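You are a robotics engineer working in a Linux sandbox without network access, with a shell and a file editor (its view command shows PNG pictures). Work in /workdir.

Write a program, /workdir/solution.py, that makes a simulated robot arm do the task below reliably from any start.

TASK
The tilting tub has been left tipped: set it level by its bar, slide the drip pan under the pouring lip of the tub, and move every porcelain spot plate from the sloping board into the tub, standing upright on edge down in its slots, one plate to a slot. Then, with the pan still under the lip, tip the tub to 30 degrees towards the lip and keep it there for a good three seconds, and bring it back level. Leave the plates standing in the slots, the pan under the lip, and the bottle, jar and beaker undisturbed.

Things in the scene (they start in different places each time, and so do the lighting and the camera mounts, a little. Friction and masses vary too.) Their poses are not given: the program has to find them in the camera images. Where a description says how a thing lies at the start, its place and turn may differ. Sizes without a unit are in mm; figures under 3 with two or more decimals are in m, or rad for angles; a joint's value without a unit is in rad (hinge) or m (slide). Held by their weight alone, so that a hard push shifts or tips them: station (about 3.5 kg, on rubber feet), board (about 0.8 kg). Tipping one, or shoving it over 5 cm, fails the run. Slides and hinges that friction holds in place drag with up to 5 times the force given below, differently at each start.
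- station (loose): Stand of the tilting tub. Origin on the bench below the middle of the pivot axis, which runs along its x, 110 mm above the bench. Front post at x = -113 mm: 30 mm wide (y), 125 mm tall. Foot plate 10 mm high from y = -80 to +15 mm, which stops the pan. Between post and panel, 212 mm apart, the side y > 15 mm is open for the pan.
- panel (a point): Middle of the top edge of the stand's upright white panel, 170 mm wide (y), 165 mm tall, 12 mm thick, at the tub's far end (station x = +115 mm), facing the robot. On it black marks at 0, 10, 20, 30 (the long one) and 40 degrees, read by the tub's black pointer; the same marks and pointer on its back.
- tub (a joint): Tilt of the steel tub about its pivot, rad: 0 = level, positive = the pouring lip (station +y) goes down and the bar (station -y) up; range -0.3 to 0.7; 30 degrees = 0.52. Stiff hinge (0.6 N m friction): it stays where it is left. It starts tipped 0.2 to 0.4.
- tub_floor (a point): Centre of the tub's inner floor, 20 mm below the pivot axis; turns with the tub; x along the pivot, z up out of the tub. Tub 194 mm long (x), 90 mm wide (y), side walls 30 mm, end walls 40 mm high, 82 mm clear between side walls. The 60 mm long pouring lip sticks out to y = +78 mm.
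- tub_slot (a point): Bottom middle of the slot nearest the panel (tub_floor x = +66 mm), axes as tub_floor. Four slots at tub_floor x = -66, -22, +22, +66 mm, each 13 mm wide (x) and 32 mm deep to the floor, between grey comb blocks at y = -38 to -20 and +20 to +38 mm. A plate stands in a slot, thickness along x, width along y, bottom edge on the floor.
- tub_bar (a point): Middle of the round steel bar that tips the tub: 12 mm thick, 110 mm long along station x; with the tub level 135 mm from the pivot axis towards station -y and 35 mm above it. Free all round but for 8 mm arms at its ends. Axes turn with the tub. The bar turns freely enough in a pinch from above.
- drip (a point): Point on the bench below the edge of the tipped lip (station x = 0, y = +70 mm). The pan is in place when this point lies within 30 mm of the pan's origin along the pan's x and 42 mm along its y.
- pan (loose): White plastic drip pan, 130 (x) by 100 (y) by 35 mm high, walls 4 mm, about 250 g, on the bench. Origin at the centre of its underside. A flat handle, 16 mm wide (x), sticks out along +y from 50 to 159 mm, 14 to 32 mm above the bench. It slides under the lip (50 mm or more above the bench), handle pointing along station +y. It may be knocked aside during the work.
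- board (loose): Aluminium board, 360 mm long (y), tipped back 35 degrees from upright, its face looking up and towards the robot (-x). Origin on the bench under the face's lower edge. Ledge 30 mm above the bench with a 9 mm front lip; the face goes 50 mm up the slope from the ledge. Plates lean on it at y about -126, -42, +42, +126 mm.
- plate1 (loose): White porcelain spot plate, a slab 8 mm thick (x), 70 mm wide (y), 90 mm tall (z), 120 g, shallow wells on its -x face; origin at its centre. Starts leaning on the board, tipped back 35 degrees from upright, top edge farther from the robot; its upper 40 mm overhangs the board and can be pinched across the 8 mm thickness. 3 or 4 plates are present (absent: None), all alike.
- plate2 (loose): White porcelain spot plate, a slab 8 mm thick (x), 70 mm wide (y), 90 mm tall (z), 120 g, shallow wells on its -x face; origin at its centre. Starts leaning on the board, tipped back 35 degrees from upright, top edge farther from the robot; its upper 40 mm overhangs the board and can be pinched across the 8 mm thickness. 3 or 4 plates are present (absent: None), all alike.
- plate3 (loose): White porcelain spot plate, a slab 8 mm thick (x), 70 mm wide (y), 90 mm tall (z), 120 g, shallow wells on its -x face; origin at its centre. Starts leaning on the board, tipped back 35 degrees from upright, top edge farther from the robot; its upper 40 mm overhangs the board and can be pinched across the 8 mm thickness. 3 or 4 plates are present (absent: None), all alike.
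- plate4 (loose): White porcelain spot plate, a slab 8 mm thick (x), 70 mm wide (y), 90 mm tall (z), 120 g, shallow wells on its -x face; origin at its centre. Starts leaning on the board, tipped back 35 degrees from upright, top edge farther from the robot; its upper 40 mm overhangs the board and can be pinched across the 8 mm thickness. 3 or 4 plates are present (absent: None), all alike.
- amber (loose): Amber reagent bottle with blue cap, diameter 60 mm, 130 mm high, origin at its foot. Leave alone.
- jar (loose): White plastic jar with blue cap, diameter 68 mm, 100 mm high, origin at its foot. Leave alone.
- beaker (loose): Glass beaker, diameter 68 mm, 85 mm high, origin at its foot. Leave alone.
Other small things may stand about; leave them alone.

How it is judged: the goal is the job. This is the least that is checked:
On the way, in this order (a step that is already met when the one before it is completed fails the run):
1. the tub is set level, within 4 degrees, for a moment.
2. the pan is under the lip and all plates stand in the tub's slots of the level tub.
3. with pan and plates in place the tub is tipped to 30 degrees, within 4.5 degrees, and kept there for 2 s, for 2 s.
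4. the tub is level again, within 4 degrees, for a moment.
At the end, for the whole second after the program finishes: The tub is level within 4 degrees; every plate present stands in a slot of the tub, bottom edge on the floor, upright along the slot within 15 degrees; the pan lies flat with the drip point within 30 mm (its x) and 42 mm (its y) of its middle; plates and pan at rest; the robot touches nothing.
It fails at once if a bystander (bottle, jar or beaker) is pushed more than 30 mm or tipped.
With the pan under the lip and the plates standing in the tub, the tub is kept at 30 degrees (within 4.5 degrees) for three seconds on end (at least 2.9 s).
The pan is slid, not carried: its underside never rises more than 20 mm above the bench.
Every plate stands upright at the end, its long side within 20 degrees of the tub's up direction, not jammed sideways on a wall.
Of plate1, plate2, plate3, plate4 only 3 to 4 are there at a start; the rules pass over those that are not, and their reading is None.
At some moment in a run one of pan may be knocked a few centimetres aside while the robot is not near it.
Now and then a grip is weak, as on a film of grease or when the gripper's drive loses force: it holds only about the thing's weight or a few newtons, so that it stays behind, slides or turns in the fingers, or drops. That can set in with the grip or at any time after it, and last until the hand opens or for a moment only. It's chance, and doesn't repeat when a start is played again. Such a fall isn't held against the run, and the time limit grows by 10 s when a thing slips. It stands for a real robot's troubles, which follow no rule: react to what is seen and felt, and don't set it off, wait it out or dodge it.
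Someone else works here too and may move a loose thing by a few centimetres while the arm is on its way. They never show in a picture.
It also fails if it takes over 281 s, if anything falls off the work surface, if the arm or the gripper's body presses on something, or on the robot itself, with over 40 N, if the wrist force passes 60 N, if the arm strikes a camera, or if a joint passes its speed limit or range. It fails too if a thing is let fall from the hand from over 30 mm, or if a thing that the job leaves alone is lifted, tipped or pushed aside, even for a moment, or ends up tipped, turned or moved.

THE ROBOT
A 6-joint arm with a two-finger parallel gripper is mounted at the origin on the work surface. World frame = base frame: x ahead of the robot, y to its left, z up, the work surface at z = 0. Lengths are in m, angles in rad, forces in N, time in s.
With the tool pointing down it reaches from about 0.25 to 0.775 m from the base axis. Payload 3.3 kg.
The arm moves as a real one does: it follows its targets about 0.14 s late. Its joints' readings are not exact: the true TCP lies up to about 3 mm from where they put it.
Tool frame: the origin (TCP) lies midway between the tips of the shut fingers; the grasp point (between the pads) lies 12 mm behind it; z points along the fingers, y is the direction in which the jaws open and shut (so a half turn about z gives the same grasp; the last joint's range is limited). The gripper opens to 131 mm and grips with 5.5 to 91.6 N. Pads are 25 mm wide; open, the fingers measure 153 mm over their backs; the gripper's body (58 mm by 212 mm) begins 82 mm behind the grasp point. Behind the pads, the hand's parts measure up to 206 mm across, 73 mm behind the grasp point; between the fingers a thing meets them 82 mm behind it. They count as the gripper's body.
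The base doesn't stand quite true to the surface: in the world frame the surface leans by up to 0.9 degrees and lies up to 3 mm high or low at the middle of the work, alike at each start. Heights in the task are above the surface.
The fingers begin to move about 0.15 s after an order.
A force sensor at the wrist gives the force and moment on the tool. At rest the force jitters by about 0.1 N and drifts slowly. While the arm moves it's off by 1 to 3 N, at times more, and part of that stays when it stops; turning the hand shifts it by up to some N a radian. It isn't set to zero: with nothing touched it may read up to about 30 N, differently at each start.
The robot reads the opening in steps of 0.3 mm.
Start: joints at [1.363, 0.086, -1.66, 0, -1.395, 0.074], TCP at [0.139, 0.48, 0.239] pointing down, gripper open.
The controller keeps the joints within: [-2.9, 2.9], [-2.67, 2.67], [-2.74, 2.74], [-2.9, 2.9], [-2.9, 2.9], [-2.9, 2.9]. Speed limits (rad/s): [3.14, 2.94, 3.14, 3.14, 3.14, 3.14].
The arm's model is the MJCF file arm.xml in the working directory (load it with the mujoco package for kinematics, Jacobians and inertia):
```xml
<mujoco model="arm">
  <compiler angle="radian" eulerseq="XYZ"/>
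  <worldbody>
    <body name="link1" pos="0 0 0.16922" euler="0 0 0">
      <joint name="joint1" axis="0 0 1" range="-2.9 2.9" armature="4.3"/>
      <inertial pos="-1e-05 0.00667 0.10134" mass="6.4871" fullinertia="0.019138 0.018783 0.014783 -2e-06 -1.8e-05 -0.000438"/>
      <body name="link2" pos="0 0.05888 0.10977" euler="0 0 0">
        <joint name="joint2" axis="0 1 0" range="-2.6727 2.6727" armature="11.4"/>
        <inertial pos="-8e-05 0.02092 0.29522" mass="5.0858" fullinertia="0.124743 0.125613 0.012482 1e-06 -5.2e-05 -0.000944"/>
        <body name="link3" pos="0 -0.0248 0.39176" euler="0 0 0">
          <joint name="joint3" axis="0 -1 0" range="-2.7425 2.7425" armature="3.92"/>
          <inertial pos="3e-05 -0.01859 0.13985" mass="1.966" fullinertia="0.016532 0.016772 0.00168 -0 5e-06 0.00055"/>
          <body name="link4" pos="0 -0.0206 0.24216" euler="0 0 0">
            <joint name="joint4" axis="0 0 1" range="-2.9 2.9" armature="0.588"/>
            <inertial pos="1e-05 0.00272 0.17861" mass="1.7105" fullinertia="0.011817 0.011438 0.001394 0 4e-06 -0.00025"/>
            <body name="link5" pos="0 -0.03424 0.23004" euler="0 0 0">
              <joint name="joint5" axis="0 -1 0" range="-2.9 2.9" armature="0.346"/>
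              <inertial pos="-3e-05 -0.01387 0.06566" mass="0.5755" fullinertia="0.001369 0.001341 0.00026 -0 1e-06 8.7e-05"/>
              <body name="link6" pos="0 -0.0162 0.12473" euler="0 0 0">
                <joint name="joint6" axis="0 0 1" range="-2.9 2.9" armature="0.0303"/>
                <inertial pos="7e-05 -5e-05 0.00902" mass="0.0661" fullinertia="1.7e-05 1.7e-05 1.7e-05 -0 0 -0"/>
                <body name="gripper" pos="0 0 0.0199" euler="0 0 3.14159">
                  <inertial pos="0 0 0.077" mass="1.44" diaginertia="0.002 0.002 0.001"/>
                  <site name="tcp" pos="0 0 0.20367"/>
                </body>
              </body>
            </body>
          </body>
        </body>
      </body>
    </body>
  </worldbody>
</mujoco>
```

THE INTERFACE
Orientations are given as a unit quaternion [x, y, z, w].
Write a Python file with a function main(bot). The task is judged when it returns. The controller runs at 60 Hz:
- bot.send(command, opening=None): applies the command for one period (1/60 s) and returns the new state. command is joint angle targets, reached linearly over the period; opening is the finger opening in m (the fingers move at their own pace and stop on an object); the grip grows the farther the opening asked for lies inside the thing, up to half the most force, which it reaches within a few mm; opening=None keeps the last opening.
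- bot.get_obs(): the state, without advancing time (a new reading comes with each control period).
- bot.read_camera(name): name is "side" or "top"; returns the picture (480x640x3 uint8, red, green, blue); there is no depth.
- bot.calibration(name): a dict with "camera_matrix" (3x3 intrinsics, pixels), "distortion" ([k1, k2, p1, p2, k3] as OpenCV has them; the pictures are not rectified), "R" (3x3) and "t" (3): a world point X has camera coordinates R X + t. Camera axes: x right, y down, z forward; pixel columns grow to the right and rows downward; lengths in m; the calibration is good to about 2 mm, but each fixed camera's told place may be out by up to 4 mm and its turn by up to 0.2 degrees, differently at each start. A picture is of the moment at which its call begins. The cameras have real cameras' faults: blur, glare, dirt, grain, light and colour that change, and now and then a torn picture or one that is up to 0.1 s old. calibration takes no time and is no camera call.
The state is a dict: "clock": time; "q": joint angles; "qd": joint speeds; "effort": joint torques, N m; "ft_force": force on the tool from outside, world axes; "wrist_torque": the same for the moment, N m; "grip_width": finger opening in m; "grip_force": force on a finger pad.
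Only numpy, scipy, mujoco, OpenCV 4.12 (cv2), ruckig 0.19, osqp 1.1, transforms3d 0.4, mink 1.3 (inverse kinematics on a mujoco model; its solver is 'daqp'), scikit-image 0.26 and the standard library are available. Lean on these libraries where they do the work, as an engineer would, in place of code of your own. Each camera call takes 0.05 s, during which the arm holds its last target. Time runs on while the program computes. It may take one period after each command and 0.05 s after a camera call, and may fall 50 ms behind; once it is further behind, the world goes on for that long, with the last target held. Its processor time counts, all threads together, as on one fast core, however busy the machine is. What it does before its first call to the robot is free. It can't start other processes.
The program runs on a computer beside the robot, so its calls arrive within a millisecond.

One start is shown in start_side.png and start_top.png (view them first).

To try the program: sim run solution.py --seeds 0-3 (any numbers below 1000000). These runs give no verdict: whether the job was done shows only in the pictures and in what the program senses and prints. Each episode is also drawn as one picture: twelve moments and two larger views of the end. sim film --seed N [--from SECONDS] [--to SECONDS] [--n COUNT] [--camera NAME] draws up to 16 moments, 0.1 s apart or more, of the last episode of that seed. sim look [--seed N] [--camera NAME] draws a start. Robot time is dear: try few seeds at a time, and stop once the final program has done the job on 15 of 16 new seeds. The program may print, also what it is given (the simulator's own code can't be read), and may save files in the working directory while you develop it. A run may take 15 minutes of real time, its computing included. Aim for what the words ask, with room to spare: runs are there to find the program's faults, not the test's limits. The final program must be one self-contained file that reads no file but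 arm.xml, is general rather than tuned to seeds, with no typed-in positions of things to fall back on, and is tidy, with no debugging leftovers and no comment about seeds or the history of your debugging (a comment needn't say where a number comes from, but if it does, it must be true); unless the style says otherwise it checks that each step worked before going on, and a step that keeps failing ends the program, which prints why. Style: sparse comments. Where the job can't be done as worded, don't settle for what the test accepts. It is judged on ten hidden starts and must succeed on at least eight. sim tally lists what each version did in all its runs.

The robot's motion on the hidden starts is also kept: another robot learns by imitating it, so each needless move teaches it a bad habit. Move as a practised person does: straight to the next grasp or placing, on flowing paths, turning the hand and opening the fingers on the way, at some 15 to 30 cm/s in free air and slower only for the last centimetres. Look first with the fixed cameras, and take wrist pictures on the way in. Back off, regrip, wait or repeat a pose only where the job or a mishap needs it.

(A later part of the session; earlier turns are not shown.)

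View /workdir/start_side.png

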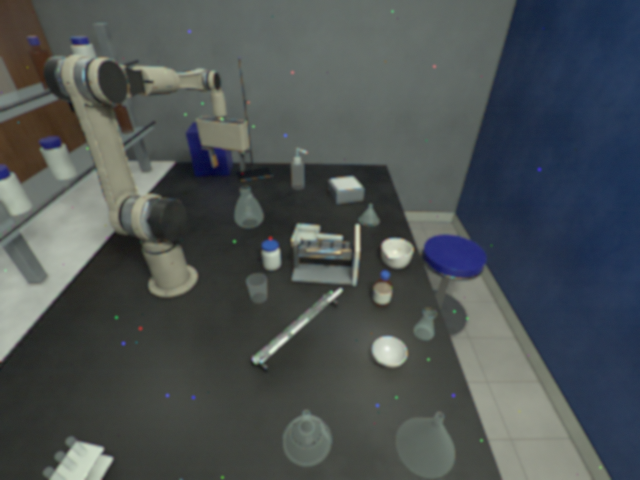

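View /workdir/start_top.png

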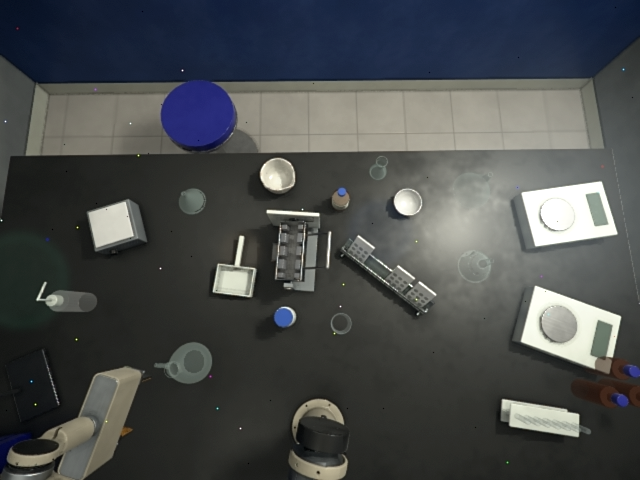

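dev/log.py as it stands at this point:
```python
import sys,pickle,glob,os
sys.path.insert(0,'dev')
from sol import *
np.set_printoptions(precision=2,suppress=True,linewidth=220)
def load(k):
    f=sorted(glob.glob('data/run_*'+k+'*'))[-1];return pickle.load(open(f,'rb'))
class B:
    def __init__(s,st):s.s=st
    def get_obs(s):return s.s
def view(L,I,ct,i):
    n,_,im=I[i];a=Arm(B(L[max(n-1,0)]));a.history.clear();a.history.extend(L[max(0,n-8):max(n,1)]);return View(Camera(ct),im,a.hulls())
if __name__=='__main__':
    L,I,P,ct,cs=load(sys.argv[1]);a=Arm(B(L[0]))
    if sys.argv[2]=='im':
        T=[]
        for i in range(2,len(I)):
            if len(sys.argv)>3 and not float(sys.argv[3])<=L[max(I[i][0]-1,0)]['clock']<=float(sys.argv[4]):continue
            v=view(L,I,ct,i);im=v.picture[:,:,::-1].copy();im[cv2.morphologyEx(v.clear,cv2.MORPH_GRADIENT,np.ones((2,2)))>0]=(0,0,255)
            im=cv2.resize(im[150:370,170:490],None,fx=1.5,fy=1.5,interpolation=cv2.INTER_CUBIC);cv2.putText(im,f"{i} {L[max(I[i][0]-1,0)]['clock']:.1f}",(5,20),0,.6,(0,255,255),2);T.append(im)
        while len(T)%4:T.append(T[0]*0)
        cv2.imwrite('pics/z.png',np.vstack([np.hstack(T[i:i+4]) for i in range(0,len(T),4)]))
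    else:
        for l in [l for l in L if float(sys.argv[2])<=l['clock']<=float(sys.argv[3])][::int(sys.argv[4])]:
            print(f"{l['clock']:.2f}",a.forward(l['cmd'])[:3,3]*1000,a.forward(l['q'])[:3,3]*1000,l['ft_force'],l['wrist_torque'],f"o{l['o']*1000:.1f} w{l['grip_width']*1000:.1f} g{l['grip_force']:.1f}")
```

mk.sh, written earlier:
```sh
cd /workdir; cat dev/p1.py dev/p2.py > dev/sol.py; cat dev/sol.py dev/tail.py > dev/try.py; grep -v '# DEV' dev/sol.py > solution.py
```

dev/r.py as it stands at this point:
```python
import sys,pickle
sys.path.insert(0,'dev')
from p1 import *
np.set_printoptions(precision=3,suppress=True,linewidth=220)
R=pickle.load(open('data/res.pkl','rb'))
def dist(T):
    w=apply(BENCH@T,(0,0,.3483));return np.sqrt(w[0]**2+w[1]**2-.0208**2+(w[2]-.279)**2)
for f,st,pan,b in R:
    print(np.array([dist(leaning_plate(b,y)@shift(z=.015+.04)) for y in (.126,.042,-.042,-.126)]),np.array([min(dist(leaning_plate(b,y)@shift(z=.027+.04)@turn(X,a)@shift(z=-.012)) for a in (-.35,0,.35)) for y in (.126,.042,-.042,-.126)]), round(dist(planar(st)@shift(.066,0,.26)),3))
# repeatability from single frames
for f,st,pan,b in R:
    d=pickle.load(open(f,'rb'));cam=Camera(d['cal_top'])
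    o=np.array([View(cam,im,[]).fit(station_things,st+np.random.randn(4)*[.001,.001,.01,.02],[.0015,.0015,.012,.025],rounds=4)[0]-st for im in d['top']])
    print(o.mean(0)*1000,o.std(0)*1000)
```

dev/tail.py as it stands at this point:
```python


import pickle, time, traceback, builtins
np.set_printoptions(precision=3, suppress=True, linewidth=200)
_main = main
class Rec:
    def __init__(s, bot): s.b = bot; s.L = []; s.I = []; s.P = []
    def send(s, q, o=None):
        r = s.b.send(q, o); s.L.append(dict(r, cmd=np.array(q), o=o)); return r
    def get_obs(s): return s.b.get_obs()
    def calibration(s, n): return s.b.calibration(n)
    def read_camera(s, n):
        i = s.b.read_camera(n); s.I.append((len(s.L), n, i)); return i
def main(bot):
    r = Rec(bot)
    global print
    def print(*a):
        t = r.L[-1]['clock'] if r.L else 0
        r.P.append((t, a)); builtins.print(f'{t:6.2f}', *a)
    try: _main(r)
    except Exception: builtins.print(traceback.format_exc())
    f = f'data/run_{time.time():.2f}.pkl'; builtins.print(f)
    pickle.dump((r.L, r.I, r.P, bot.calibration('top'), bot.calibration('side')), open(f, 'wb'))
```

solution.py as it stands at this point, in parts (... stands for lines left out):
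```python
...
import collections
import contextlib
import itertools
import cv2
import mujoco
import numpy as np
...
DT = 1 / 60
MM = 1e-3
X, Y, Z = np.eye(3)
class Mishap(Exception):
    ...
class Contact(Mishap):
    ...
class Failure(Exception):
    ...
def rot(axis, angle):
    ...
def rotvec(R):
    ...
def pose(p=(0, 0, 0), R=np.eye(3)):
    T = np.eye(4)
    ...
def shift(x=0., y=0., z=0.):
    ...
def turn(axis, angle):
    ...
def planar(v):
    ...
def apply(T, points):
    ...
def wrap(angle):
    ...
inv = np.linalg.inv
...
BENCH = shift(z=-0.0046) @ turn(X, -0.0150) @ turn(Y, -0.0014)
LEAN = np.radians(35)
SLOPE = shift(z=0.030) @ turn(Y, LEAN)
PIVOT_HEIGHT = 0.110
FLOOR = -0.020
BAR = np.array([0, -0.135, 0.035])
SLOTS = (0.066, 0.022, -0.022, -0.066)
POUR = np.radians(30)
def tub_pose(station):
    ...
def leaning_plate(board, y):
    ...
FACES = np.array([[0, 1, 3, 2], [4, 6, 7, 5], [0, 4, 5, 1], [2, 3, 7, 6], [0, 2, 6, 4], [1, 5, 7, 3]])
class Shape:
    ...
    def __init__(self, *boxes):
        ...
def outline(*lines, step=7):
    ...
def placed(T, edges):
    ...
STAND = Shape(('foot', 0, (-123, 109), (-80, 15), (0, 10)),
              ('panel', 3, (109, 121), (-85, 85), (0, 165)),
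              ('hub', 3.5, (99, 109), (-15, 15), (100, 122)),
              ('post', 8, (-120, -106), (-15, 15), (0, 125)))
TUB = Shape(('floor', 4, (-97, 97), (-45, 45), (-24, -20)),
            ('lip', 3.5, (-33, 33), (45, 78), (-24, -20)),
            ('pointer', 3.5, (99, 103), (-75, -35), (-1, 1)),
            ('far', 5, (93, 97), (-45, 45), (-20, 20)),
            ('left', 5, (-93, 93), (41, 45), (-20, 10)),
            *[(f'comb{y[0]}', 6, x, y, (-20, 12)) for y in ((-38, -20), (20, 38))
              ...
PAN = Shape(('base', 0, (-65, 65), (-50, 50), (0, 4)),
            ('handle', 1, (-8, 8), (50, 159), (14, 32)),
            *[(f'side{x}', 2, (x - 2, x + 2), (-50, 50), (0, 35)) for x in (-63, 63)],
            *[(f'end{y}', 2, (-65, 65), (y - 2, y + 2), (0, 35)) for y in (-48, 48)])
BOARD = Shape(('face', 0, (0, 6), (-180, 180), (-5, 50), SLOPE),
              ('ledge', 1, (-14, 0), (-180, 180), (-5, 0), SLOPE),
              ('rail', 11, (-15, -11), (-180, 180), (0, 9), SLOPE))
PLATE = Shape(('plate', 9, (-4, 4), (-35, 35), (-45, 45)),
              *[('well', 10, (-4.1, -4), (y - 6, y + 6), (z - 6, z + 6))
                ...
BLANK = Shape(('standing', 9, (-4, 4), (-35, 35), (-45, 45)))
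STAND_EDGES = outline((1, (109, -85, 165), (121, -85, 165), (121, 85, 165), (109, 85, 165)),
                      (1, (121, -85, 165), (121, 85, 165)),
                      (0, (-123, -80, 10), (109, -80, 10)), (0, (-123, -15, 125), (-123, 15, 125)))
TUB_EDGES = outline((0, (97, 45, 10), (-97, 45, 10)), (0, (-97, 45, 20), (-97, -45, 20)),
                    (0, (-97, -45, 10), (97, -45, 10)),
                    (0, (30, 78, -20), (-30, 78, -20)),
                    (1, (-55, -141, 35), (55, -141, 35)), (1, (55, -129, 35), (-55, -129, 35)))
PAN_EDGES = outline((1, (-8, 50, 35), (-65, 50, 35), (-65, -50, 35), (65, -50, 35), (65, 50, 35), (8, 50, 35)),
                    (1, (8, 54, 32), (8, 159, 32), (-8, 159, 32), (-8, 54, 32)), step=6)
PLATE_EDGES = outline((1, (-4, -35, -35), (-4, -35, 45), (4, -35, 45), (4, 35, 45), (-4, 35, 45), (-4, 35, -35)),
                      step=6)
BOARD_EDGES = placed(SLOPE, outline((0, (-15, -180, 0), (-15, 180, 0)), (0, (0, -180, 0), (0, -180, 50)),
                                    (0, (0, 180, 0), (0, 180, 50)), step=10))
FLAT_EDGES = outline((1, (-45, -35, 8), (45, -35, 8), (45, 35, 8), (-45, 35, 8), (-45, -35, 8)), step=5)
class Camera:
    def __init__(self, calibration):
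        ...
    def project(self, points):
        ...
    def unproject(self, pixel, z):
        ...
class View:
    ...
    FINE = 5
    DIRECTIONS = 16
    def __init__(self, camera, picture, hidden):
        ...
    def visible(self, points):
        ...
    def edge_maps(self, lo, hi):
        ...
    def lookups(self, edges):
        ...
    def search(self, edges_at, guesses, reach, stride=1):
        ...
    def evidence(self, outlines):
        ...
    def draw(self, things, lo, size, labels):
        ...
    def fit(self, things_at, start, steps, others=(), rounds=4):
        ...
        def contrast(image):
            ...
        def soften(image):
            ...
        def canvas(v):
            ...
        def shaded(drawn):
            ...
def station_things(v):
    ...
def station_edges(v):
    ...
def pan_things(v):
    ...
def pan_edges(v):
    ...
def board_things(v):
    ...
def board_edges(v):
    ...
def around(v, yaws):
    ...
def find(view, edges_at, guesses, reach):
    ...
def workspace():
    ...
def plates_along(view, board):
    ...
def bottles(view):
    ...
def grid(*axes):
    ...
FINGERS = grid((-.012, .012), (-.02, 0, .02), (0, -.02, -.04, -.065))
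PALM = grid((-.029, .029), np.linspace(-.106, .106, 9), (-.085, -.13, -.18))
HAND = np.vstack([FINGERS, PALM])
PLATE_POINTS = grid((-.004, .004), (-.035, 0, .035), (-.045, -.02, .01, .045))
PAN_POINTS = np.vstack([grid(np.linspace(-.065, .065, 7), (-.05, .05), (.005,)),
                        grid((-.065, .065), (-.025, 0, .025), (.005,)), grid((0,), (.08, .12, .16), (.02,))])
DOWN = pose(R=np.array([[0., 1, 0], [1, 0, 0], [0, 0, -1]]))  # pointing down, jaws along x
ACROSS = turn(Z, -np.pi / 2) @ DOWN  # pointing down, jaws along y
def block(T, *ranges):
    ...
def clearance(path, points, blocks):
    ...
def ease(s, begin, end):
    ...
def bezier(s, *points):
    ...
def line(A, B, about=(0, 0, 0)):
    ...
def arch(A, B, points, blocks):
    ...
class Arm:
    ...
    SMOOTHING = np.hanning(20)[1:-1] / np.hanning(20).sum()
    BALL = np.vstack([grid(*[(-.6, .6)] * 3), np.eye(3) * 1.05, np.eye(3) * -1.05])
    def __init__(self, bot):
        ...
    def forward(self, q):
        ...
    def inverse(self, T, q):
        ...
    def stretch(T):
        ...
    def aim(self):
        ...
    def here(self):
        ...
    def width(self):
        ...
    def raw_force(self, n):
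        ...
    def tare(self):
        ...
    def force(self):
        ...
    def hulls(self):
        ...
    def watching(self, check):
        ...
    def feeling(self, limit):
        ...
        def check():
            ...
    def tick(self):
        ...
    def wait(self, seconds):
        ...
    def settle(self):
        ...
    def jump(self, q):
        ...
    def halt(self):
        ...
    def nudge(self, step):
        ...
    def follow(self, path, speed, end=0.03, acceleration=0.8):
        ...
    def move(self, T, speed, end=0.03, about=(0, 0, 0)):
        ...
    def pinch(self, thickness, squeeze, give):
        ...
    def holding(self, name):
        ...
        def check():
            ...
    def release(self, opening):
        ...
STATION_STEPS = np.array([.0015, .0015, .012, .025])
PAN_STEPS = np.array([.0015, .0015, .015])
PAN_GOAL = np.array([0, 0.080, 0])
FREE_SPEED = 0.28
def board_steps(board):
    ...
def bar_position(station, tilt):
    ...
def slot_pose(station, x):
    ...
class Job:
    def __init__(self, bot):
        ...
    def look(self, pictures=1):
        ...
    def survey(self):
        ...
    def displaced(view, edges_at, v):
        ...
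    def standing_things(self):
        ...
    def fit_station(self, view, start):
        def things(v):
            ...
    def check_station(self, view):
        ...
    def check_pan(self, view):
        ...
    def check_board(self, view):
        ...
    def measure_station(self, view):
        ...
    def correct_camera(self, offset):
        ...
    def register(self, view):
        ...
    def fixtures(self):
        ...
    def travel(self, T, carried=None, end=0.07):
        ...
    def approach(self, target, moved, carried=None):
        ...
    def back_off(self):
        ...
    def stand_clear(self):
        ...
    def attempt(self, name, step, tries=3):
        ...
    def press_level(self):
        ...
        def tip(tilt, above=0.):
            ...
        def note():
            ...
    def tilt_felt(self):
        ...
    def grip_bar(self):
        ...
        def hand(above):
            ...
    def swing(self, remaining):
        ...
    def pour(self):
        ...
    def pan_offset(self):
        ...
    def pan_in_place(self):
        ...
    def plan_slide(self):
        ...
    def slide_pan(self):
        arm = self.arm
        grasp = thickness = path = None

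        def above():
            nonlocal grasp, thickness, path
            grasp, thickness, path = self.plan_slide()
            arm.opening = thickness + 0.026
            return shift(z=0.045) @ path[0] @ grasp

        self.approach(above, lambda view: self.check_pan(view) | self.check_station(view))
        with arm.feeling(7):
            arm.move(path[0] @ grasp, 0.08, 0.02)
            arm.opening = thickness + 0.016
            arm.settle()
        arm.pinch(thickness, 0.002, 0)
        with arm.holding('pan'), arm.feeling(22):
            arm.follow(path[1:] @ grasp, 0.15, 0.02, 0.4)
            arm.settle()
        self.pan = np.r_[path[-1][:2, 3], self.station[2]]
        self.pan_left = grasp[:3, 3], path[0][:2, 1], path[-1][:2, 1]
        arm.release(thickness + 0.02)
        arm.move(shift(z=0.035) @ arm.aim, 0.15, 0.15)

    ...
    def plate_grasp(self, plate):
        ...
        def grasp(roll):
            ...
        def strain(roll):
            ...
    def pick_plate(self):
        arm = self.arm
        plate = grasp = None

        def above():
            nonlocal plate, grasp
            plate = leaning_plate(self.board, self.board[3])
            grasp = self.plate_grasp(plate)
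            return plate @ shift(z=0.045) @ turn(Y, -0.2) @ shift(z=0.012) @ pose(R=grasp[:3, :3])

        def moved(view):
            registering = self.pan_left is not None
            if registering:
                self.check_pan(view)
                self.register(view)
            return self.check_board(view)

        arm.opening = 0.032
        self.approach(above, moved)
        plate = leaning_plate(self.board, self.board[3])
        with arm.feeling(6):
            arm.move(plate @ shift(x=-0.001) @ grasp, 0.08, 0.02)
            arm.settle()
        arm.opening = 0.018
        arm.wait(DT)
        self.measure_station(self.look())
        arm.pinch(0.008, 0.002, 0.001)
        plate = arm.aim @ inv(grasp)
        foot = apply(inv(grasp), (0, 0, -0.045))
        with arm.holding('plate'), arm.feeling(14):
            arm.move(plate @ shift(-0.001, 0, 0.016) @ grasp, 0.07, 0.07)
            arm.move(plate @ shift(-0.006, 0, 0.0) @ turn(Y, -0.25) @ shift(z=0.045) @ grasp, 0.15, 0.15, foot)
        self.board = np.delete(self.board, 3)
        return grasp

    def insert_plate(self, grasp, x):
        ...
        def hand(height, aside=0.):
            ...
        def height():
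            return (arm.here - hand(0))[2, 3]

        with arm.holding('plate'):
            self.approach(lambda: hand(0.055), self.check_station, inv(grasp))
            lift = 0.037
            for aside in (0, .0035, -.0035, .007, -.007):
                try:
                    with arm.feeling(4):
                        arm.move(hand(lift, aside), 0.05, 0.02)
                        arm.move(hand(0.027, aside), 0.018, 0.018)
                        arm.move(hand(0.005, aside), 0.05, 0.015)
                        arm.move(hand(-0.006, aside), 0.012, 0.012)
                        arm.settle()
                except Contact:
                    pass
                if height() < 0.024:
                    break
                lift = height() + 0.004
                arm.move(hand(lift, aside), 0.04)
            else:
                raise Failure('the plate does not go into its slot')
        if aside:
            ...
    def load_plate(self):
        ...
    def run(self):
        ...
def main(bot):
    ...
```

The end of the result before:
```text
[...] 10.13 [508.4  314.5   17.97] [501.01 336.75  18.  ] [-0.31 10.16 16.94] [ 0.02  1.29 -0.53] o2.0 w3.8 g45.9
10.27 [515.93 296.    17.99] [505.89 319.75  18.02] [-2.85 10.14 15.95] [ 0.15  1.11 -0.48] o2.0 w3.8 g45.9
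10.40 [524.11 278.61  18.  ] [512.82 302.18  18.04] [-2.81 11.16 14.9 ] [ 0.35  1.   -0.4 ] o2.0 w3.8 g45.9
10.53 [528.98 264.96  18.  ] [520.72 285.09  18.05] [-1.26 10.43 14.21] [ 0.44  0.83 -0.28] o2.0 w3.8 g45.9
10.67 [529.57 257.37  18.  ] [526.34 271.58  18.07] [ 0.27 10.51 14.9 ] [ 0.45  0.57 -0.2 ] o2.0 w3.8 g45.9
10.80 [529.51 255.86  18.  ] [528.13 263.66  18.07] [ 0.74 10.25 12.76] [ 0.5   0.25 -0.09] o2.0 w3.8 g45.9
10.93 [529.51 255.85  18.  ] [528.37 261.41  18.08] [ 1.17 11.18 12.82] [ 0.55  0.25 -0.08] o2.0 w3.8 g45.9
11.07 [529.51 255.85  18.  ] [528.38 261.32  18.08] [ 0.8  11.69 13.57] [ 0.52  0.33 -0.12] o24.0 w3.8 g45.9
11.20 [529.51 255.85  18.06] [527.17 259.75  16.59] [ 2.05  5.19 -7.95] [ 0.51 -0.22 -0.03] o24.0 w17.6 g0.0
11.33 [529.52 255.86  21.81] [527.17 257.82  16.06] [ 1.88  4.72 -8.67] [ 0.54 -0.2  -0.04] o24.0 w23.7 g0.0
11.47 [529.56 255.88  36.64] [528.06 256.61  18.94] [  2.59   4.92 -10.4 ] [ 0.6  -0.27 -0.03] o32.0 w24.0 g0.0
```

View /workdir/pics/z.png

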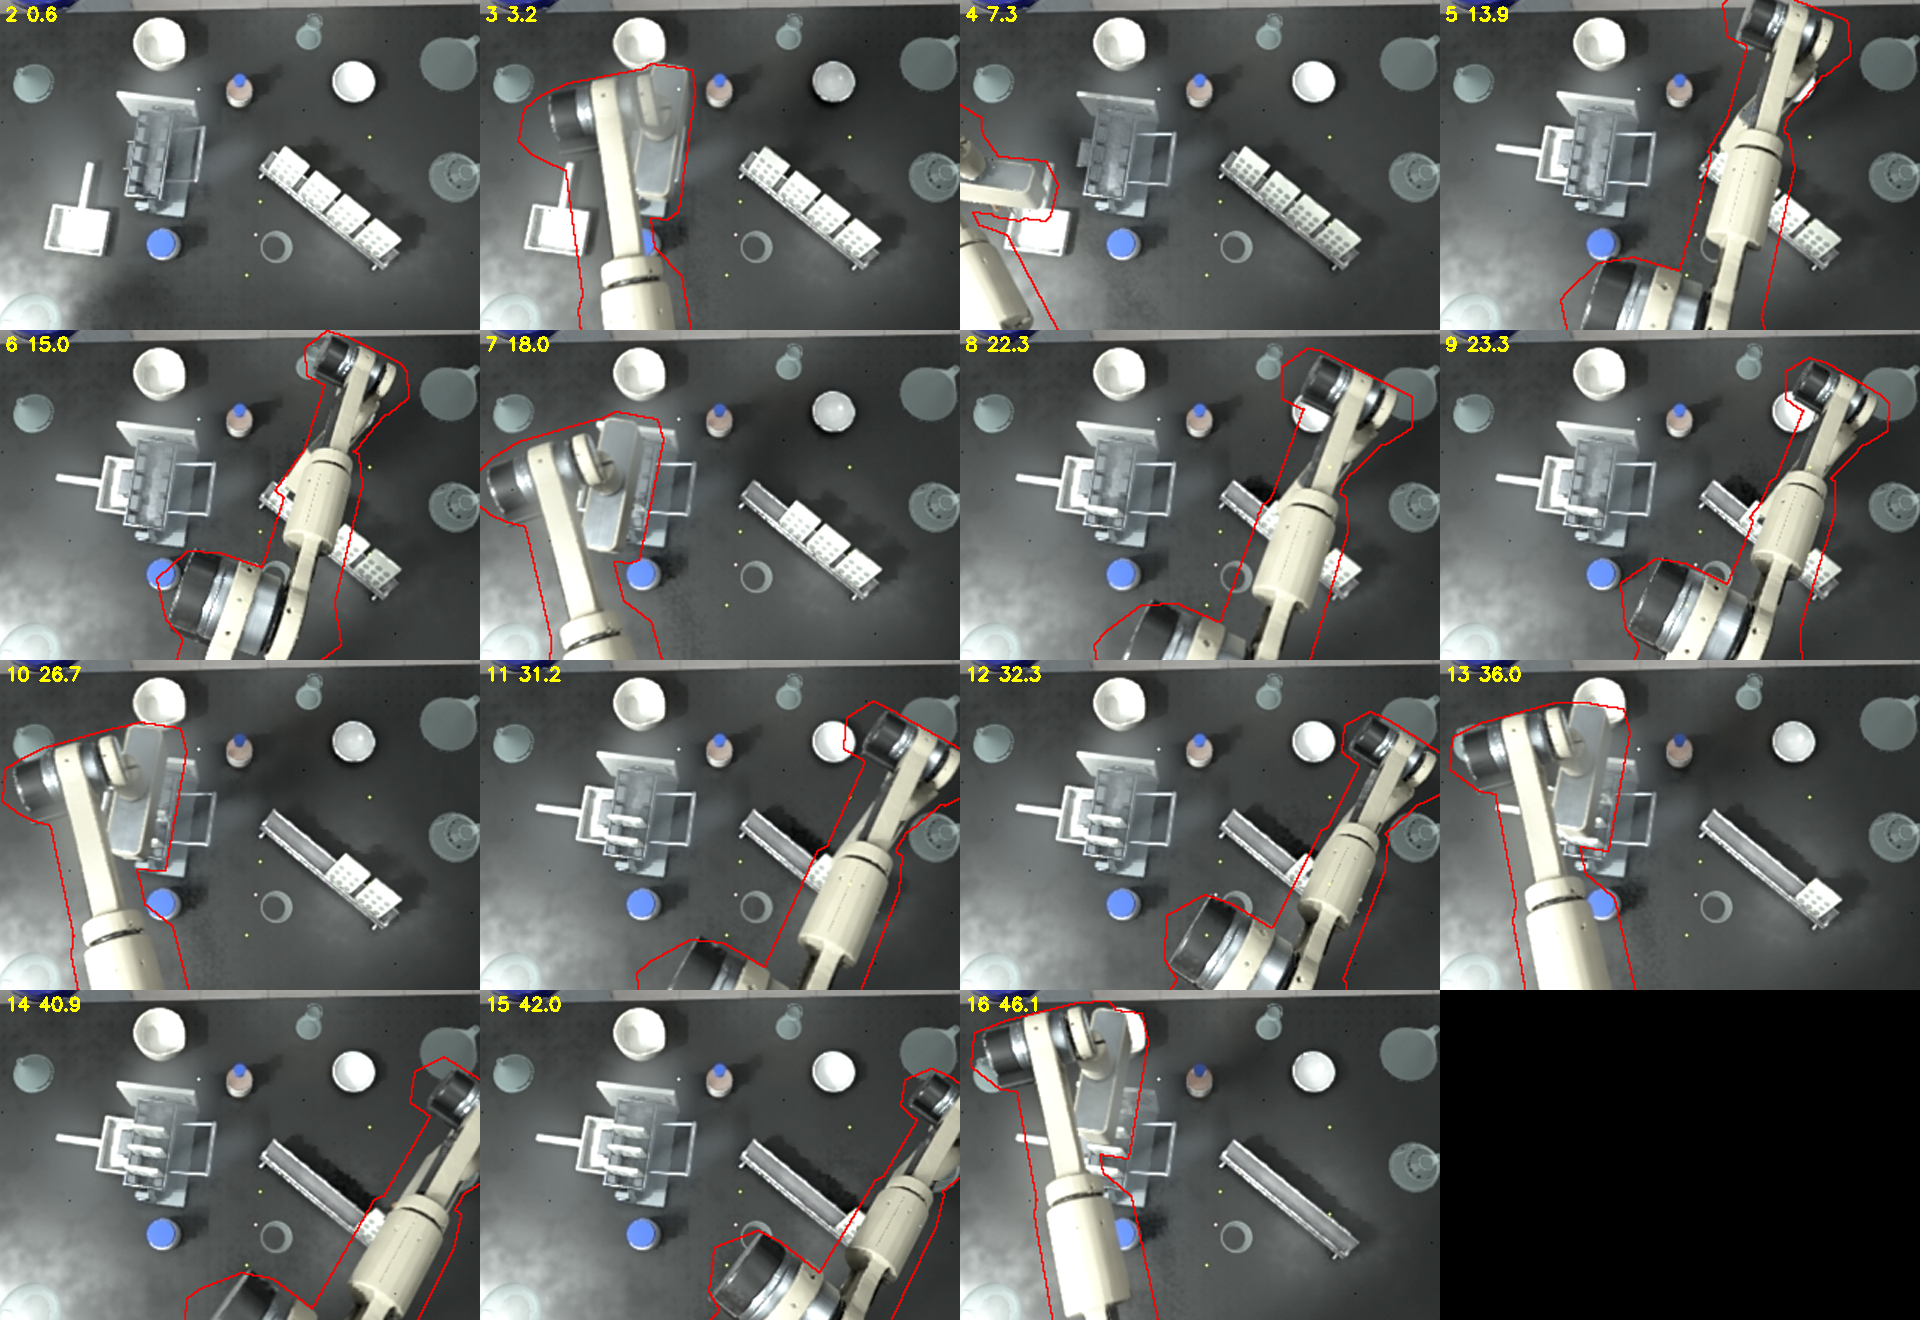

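```bash
cd /workdir; cat > dev/r.py <<'E'
import sys,pickle
sys.path.insert(0,'dev')
from log import *
R=pickle.load(open('data/res.pkl','rb'))
for f,st,pan,b in R[:12]:
    d=pickle.load(open(f,'rb'));cam=Camera(d['cal_top']);o=[]
    for H in (DOWN,ACROSS,turn(X,.2)@DOWN,turn(X,.4)@DOWN):
        a=Arm(B(d['obs']));T=pose(bar_position(st,st[3])+.03*Z,rot(Z,st[2]))@H
        q=a.inverse(T,np.array([0.2,.1,-1.6,0,-1.4,-1]));a=Arm(B(dict(d['obs'],q=q)))
        o.append(View(cam,d['top'][0],a.hulls()).visible(station_edges(st)[:,:3]).mean())
    print(st,np.array(o))
E
python dev/r.py
python - <<'E'
s=open('dev/p2.py').read()
s=s.replace("""            arm.follow(path[1:] @ grasp, 0.15, 0.02, 0.4)
            arm.settle()
        self.pan = np.r_[path[-1][:2, 3], self.station[2]]
""","""            arm.follow(shift(z=0.001) @ path @ grasp, 0.15, 0.02, 0.4)
            arm.settle()
        left = arm.here @ inv(grasp)
        print('  left', (left - path[-1])[:3, 3] * 1000, arm.force)  # DEV
        self.pan = np.r_[left[:2, 3], np.arctan2(left[1, 0], left[0, 0])]
""")
a=s.index("            lift = 0.037\n");b=s.index("            else:\n                raise Failure('the plate does")
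s=s[:a]+"""            arm.move(hand(0.036), 0.06, 0.02)
            for aside in (0, .0035, -.0035, .007, -.007):
                if aside:
                    lift = height() + 0.005
                    arm.move(shift(z=0.005) @ arm.aim, 0.04)
                    arm.move(hand(lift, aside), 0.03)
                    arm.settle()
                try:
                    with arm.feeling(5):
                        arm.move(hand(0.027, aside), 0.02, 0.02)
                        arm.move(hand(0.005, aside), 0.06, 0.015)
                        arm.move(hand(-0.006, aside), 0.015, 0.015)
                        arm.settle()
                except Contact:
                    arm.wait(0.1)
                print('  insert', aside, apply(inv(slot_pose(self.station, x)), (arm.here @ inv(grasp))[:3, 3]) * 1000, arm.force)  # DEV
                if height() < 0.024:
                    break
"""+s[b:]
s=s.replace("plate @ shift(x=-0.001) @ grasp","plate @ shift(x=-0.0015) @ grasp")
s=s.replace("""        arm.pinch(0.008, 0.002, 0.001)
""","""        for x in self.filled:  # DEV
            print('   standing', self.look().fit(lambda v: [(BLANK, slot_pose(self.station, x) @ shift(v[0], v[1]))], [0, 0], np.array([.0015, .0015]), station_things(self.station) + [(BLANK, slot_pose(self.station, k)) for k in self.filled if k != x])[0] * 1000) if x == self.filled[-1] else 0  # DEV
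        arm.pinch(0.008, 0.002, 0.001)
""")
open('dev/p2.py','w').write(s)
s=open('dev/tail.py').read()
s=s.replace("s.I.append((len(s.L), n, i)); return i","s.I.append((len(s.L), n, i))\n        if SIDE and n == 'top': s.I.append((len(s.L), 'side', s.b.read_camera('side')))\n        return i").replace("_main = main","_main = main; SIDE = True")
open('dev/tail.py','w').write(s)
E
sh dev/mk.sh; sim run dev/try.py --seeds 1-4
```

```text
[ 0.58  0.14 -0.15  0.37] [0.03 0.16 0.27 0.66]
[0.52 0.19 0.13 0.27] [0.03 0.16 0.33 0.84]
[ 0.57  0.14 -0.13  0.32] [0.09 0.18 0.44 0.82]
[ 0.58  0.1  -0.13  0.32] [0.04 0.17 0.46 0.84]
[ 0.58  0.1  -0.07  0.23] [0.17 0.24 0.53 0.84]
[0.55 0.09 0.02 0.23] [0.17 0.23 0.57 0.84]
[ 0.54  0.1  -0.04  0.4 ] [0.03 0.14 0.33 0.84]
[ 0.59  0.16 -0.08  0.27] [0.03 0.17 0.32 0.81]
[0.56 0.14 0.08 0.35] [0.04 0.17 0.42 0.84]
[0.55 0.1  0.08 0.38] [0.08 0.21 0.54 0.84]
[ 0.55  0.18 -0.1   0.27] [0.02 0.15 0.31 0.77]
[ 0.59  0.13 -0.11  0.3 ] [0.04 0.17 0.39 0.82]
seed 1: ran (15.61 s, 0.39 s of it while the program computed)
  peaks (forces smoothed over 0.04 s; joint_speed as a share of its limit): {'wrist_N': 52.4, 'joint_speed': 0.6}
  printed:
      0.00 [0.516 0.194 0.133 0.268] [0.385 0.36  4.704] [ 0.51  -0.221 -0.607  0.126  0.04  -0.043 -0.124] [array([ 0.802, -0.083]), array([0.342, 0.116])]
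      4.92   press [-0.8 -0.3  0.7  0.4 -0.5 -0.5 -0.3  6.4  7.5  7.8  7.8  8.1  8.7  8.4  8.4  8.1  8.1  8.2] [ 0.23  -1.293  1.177]
      5.11   slide [-0.107  0.182 -1.713] 0.018 0.004 0.0 1
      9.47 sliding the pan: the hand met something
     10.28   slide [-0.107  0.182 -1.713] 0.018 0.004 0.0 1
     11.49 sliding the pan: the hand met something
     12.32   slide [-0.107  0.182 -1.713] 0.018 0.004 0.0 1
     13.47 sliding the pan: the hand met something
     14.31 Stopped, sliding the pan: the hand met something.
    data/run_1799218679.48.pkl
seed 2: ran (65.77 s, 0.62 s of it while the program computed)
  peaks (forces smoothed over 0.04 s; joint_speed as a share of its limit): {'wrist_N': 22.7, 'joint_speed': 0.6}; upsets: ['station was moved 19 mm at 6.1 s', 'pan knocked at 47.3 s']
  printed:
      0.00 [ 0.572  0.14  -0.128  0.322] [0.515 0.295 4.716] [ 0.453 -0.295 -0.808  0.13   0.041 -0.043] [array([ 0.842, -0.049]), array([0.366, 0.141])]
      5.33   press [-0.7 -0.5 -0.1  0.5  0.3 -0.7 -0.9  6.6  6.5  6.6  7.1  7.   7.5  7.1  7.3  6.7  6.6  6.6  7. ] [-0.102 -1.799  1.115]
      5.52   slide [-0.076  0.146 -1.439] 0.018 0.004 0.0 1
      7.22 the station has been moved [ 0.588  0.131 -0.125  0.   ] 0.7962277
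      7.22   slide [-0.093  0.153 -1.442] 0.018 0.004 0.0 1
      9.88 sliding the pan: the hand met something
     10.68   slide [-0.093  0.153 -1.442] 0.018 0.004 0.0 1
     11.07 the pan has been moved [0.54  0.278 5.048]
     11.07   slide [-0.066  0.139 -1.11 ] 0.018 0.016 0.0 1
     12.18 the pan has been moved [0.55  0.279 5.09 ]
     12.18   slide [-0.056  0.141 -1.068] 0.018 0.016 0.0 1
     15.75   left [-0.36  -0.009 -0.532] [0.463 0.966 0.94 ]
     18.83 the pan has been moved [ 0.603  0.204 -0.134]
     19.93   station [-0.045 -0.157 -1.212 20.426] 0.79094756
     20.82   plate [-3.371  0.     0.   ] 45.47128915786743 0.007905 [-0.392  0.669  0.017]
     24.07   insert 0 [ 0.201 -0.093 34.025] [-2.14   1.411 15.453]
     25.43   insert 0.0035 [ 4.699  0.303 33.968] [-2.386  2.153 23.547]
     27.02   insert -0.0035 [-3.754  0.003 32.73 ] [-2.15   0.863 -1.679]
     28.57   insert 0.007 [ 8.256  0.76  33.983] [-1.889  2.612 22.609]
     31.17   insert -0.007 [-6.721  0.468  2.184] [-0.843  1.249  9.718]
     31.17   camera offset [-6.944  0.882]
     34.73   station [-0.104  0.014  0.273 21.564] 0.7944412
     34.73    standing [-0.857  0.492]
     35.58   plate [-1.5 -0.  -0. ] 45.798243284225464 0.007905 [-0.011 -0.02  -0.853]
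     40.22   insert 0 [ 0.27   0.456 -2.067] [-0.983  1.5   11.813]
     44.02   station [-0.086  0.039  0.014 23.965] 0.79846233
     44.02    standing [-0.464  3.494]
     44.87   plate [-1.5 -0.  -0. ] 45.79288601875305 0.007905 [-0.188  0.212 -0.712]
     49.73   insert 0 [ 0.225  0.454 -1.661] [-0.89   1.989 11.03 ]
     53.27   camera offset [-0.002 -0.016]
     59.40   pour 0.5195044978579564 [-5.483 -4.971 -6.018] [ -0.751   0.095 -12.861] (array([ 0.582,  0.137, -0.118,  0.484]), np.float32(0.7566412), array([0.   , 0.   , 0.002, 0.003]))
     62.45   back -0.023499358535126524 [-9.532  3.422  8.999]
     64.20   station [ 0.251 -1.257 -1.225 45.289] 0.72687376
     64.20 the pan has been moved [ 0.63   0.193 -0.133]
     64.20 0.04528922676577654 True [ 0.04   0.067 -0.006]
    data/run_1799218737.52.pkl
seed 3: ran (59.29 s, 0.72 s of it while the program computed)
  peaks (forces smoothed over 0.04 s; joint_speed as a share of its limit): {'wrist_N': 17.3, 'joint_speed': 0.61}; upsets: ['station was moved 25 mm at 3.0 s', 'pan knocked at 39.0 s']
  printed:
      0.00 [0.554 0.09  0.024 0.227] [0.455 0.355 4.665] [ 0.436 -0.281 -0.601  0.124  0.043 -0.128] [array([ 0.802, -0.065]), array([0.343, 0.149])]
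      5.34   press [-1.  -1.1 -0.1  0.2 -0.7 -0.8 -0.8 -0.4 -0.5 -0.5 -0.9 -0.9 -0.8 -0.8 -0.9 -0.9] [-0.002  0.038  0.138]
      5.34 levelling the tub: the fingers missed the bar
      6.42 the station has been moved [0.541 0.112 0.025 0.227] 0.82869256
      8.59   press [ 0.   0.8  0.8  0.6  0.7  0.7  0.4  0.4 10.8 11.3 10.9 11.1 10.4 10.7 10.4 10.1] [0.104 0.332 1.545]
      8.78   slide [-0.081  0.245 -1.643] 0.018 0.016 0.0 1
      8.94 sliding the pan: the hand met something
      9.57   slide [-0.081  0.245 -1.643] 0.018 0.016 0.0 1
     15.29   left [-0.447  2.238 -0.403] [-0.745  3.507  8.397]
     18.18   pan miss [ 1.646 -0.612] -0.0036986435821252037
     18.18   camera offset [-1.561 -0.888]
     19.27   station [ 0.141 -0.213  3.112 26.448] 0.7997475
     20.34   plate [-2.712  0.     0.   ] 45.74926972389221 0.007905 [-1.13   1.004 -0.126]
     24.34   insert 0 [0.298 0.514 1.357] [-2.291  1.882 12.636]
     27.71   station [ 0.064 -0.01   0.221 23.341] 0.8055703
     27.71    standing [0.864 2.887]
     28.56   plate [-1.552  0.     0.   ] 45.772613883018494 0.007905 [-0.251 -0.054  0.577]
     32.81   insert 0 [0.329 0.531 0.944] [-2.547  1.926 12.387]
     36.73   station [ 0.176  0.009 -1.655 24.321] 0.7881305
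     36.73    standing [1.576 1.1  ]
     37.58   plate [-1.5  0.  -0. ] 45.78735530376434 0.007905 [ 0.267 -0.261  0.191]
     42.49   insert 0 [0.342 0.458 1.012] [-1.848  1.459 10.848]
     46.64   camera offset [-0.102  3.822]
     52.71   pour 0.5186357373571449 [ 4.999 -6.643 -7.588] [ -0.888  -0.024 -14.207] (array([0.54 , 0.115, 0.024, 0.517]), np.float32(0.77444947), array([0.   , 0.   , 0.002, 0.003]))
     55.98   back 0.0013218434670508872 [-6.458  3.094 10.785]
     57.74   station [-0.143  0.395 -6.505  7.803] 0.64648616
     57.74 the pan has been moved [0.495 0.188 0.128]
     57.74 0.007803001291919981 True [-0.043  0.074  0.108]
    data/run_1799218726.10.pkl
seed 4: ran (55.23 s, 0.51 s of it while the program computed)
  peaks (forces smoothed over 0.04 s; joint_speed as a share of its limit): {'wrist_N': 15.98, 'joint_speed': 0.61}
  printed:
      0.00 [ 0.581  0.103 -0.128  0.323] [0.439 0.361 4.753] [ 0.457 -0.222 -0.446  0.127  0.04  -0.122] [array([ 0.831, -0.035]), array([0.39, 0.11])]
      5.47   press [-0.7 -0.5 -0.3  0.1 -0.5 -1.1 -0.7  7.2  7.7  7.7  8.   8.2  8.9  8.4  8.3  8.2  8.1  8.4  8.2] [-0.107 -1.746  1.379]
      5.66   slide [-0.173  0.238 -1.402] 0.018 0.016 0.0 1
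     11.32   left [-0.463  3.148 -0.446] [0.137 0.892 7.719]
     13.91   pan miss [ 1.977 -0.765] -0.018658139288599607
     13.91   camera offset [-2.179 -1.423]
     15.01   station [-0.353  0.334  0.226 33.12 ] 0.704636
     15.76   plate [-1.5 -0.  -0. ] 45.793238282203674 0.007905 [ 0.13  -0.093 -0.708]
     19.82   insert 0 [ 0.237  0.504 -2.12 ] [-1.923  1.886 12.843]
     22.94   station [-0.141  0.069  0.432 30.718] 0.7003342
     22.94    standing [-1.243  0.072]
     23.79   plate [-1.5 -0.  -0. ] 45.797958970069885 0.007905 [-0.139  0.082 -1.097]
     28.02   insert 0 [ 0.143  0.517 -2.495] [-2.097  1.644 11.778]
     31.69   station [-0.31   0.053 -0.647 27.714] 0.71560377
     31.69    standing [-1.459  0.64 ]
     32.54   plate [-1.5  0.  -0. ] 45.79526424407959 0.007905 [ 0.569 -0.185 -0.293]
     37.38   insert 0 [ 0.184  0.518 -2.8  ] [-0.656  1.692 11.365]
     42.49   camera offset [0.213 1.646]
     49.02   pour 0.5191878147316515 [-6.875 -5.734 -7.073] [ -0.998   0.129 -12.829] (array([ 0.578,  0.104, -0.135,  0.539]), np.float32(0.83952856), array([0.   , 0.   , 0.002, 0.002]))
     52.02   back -0.03342628024091973 [-10.8     3.667   9.881]
     53.77   station [-0.185 -1.908  0.225 50.932] 0.7122648
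     53.77 0.05093156236148752 False [-0.     0.084 -0.017]
    data/run_1799218723.97.pkl
seed 1 drawn, picture: /workdir/pics/film_31_1.png
seed 2 drawn, picture: /workdir/pics/film_31_2.png
seed 3 drawn, picture: /workdir/pics/film_31_3.png
seed 4 drawn, picture: /workdir/pics/film_31_4.png
4 run
```

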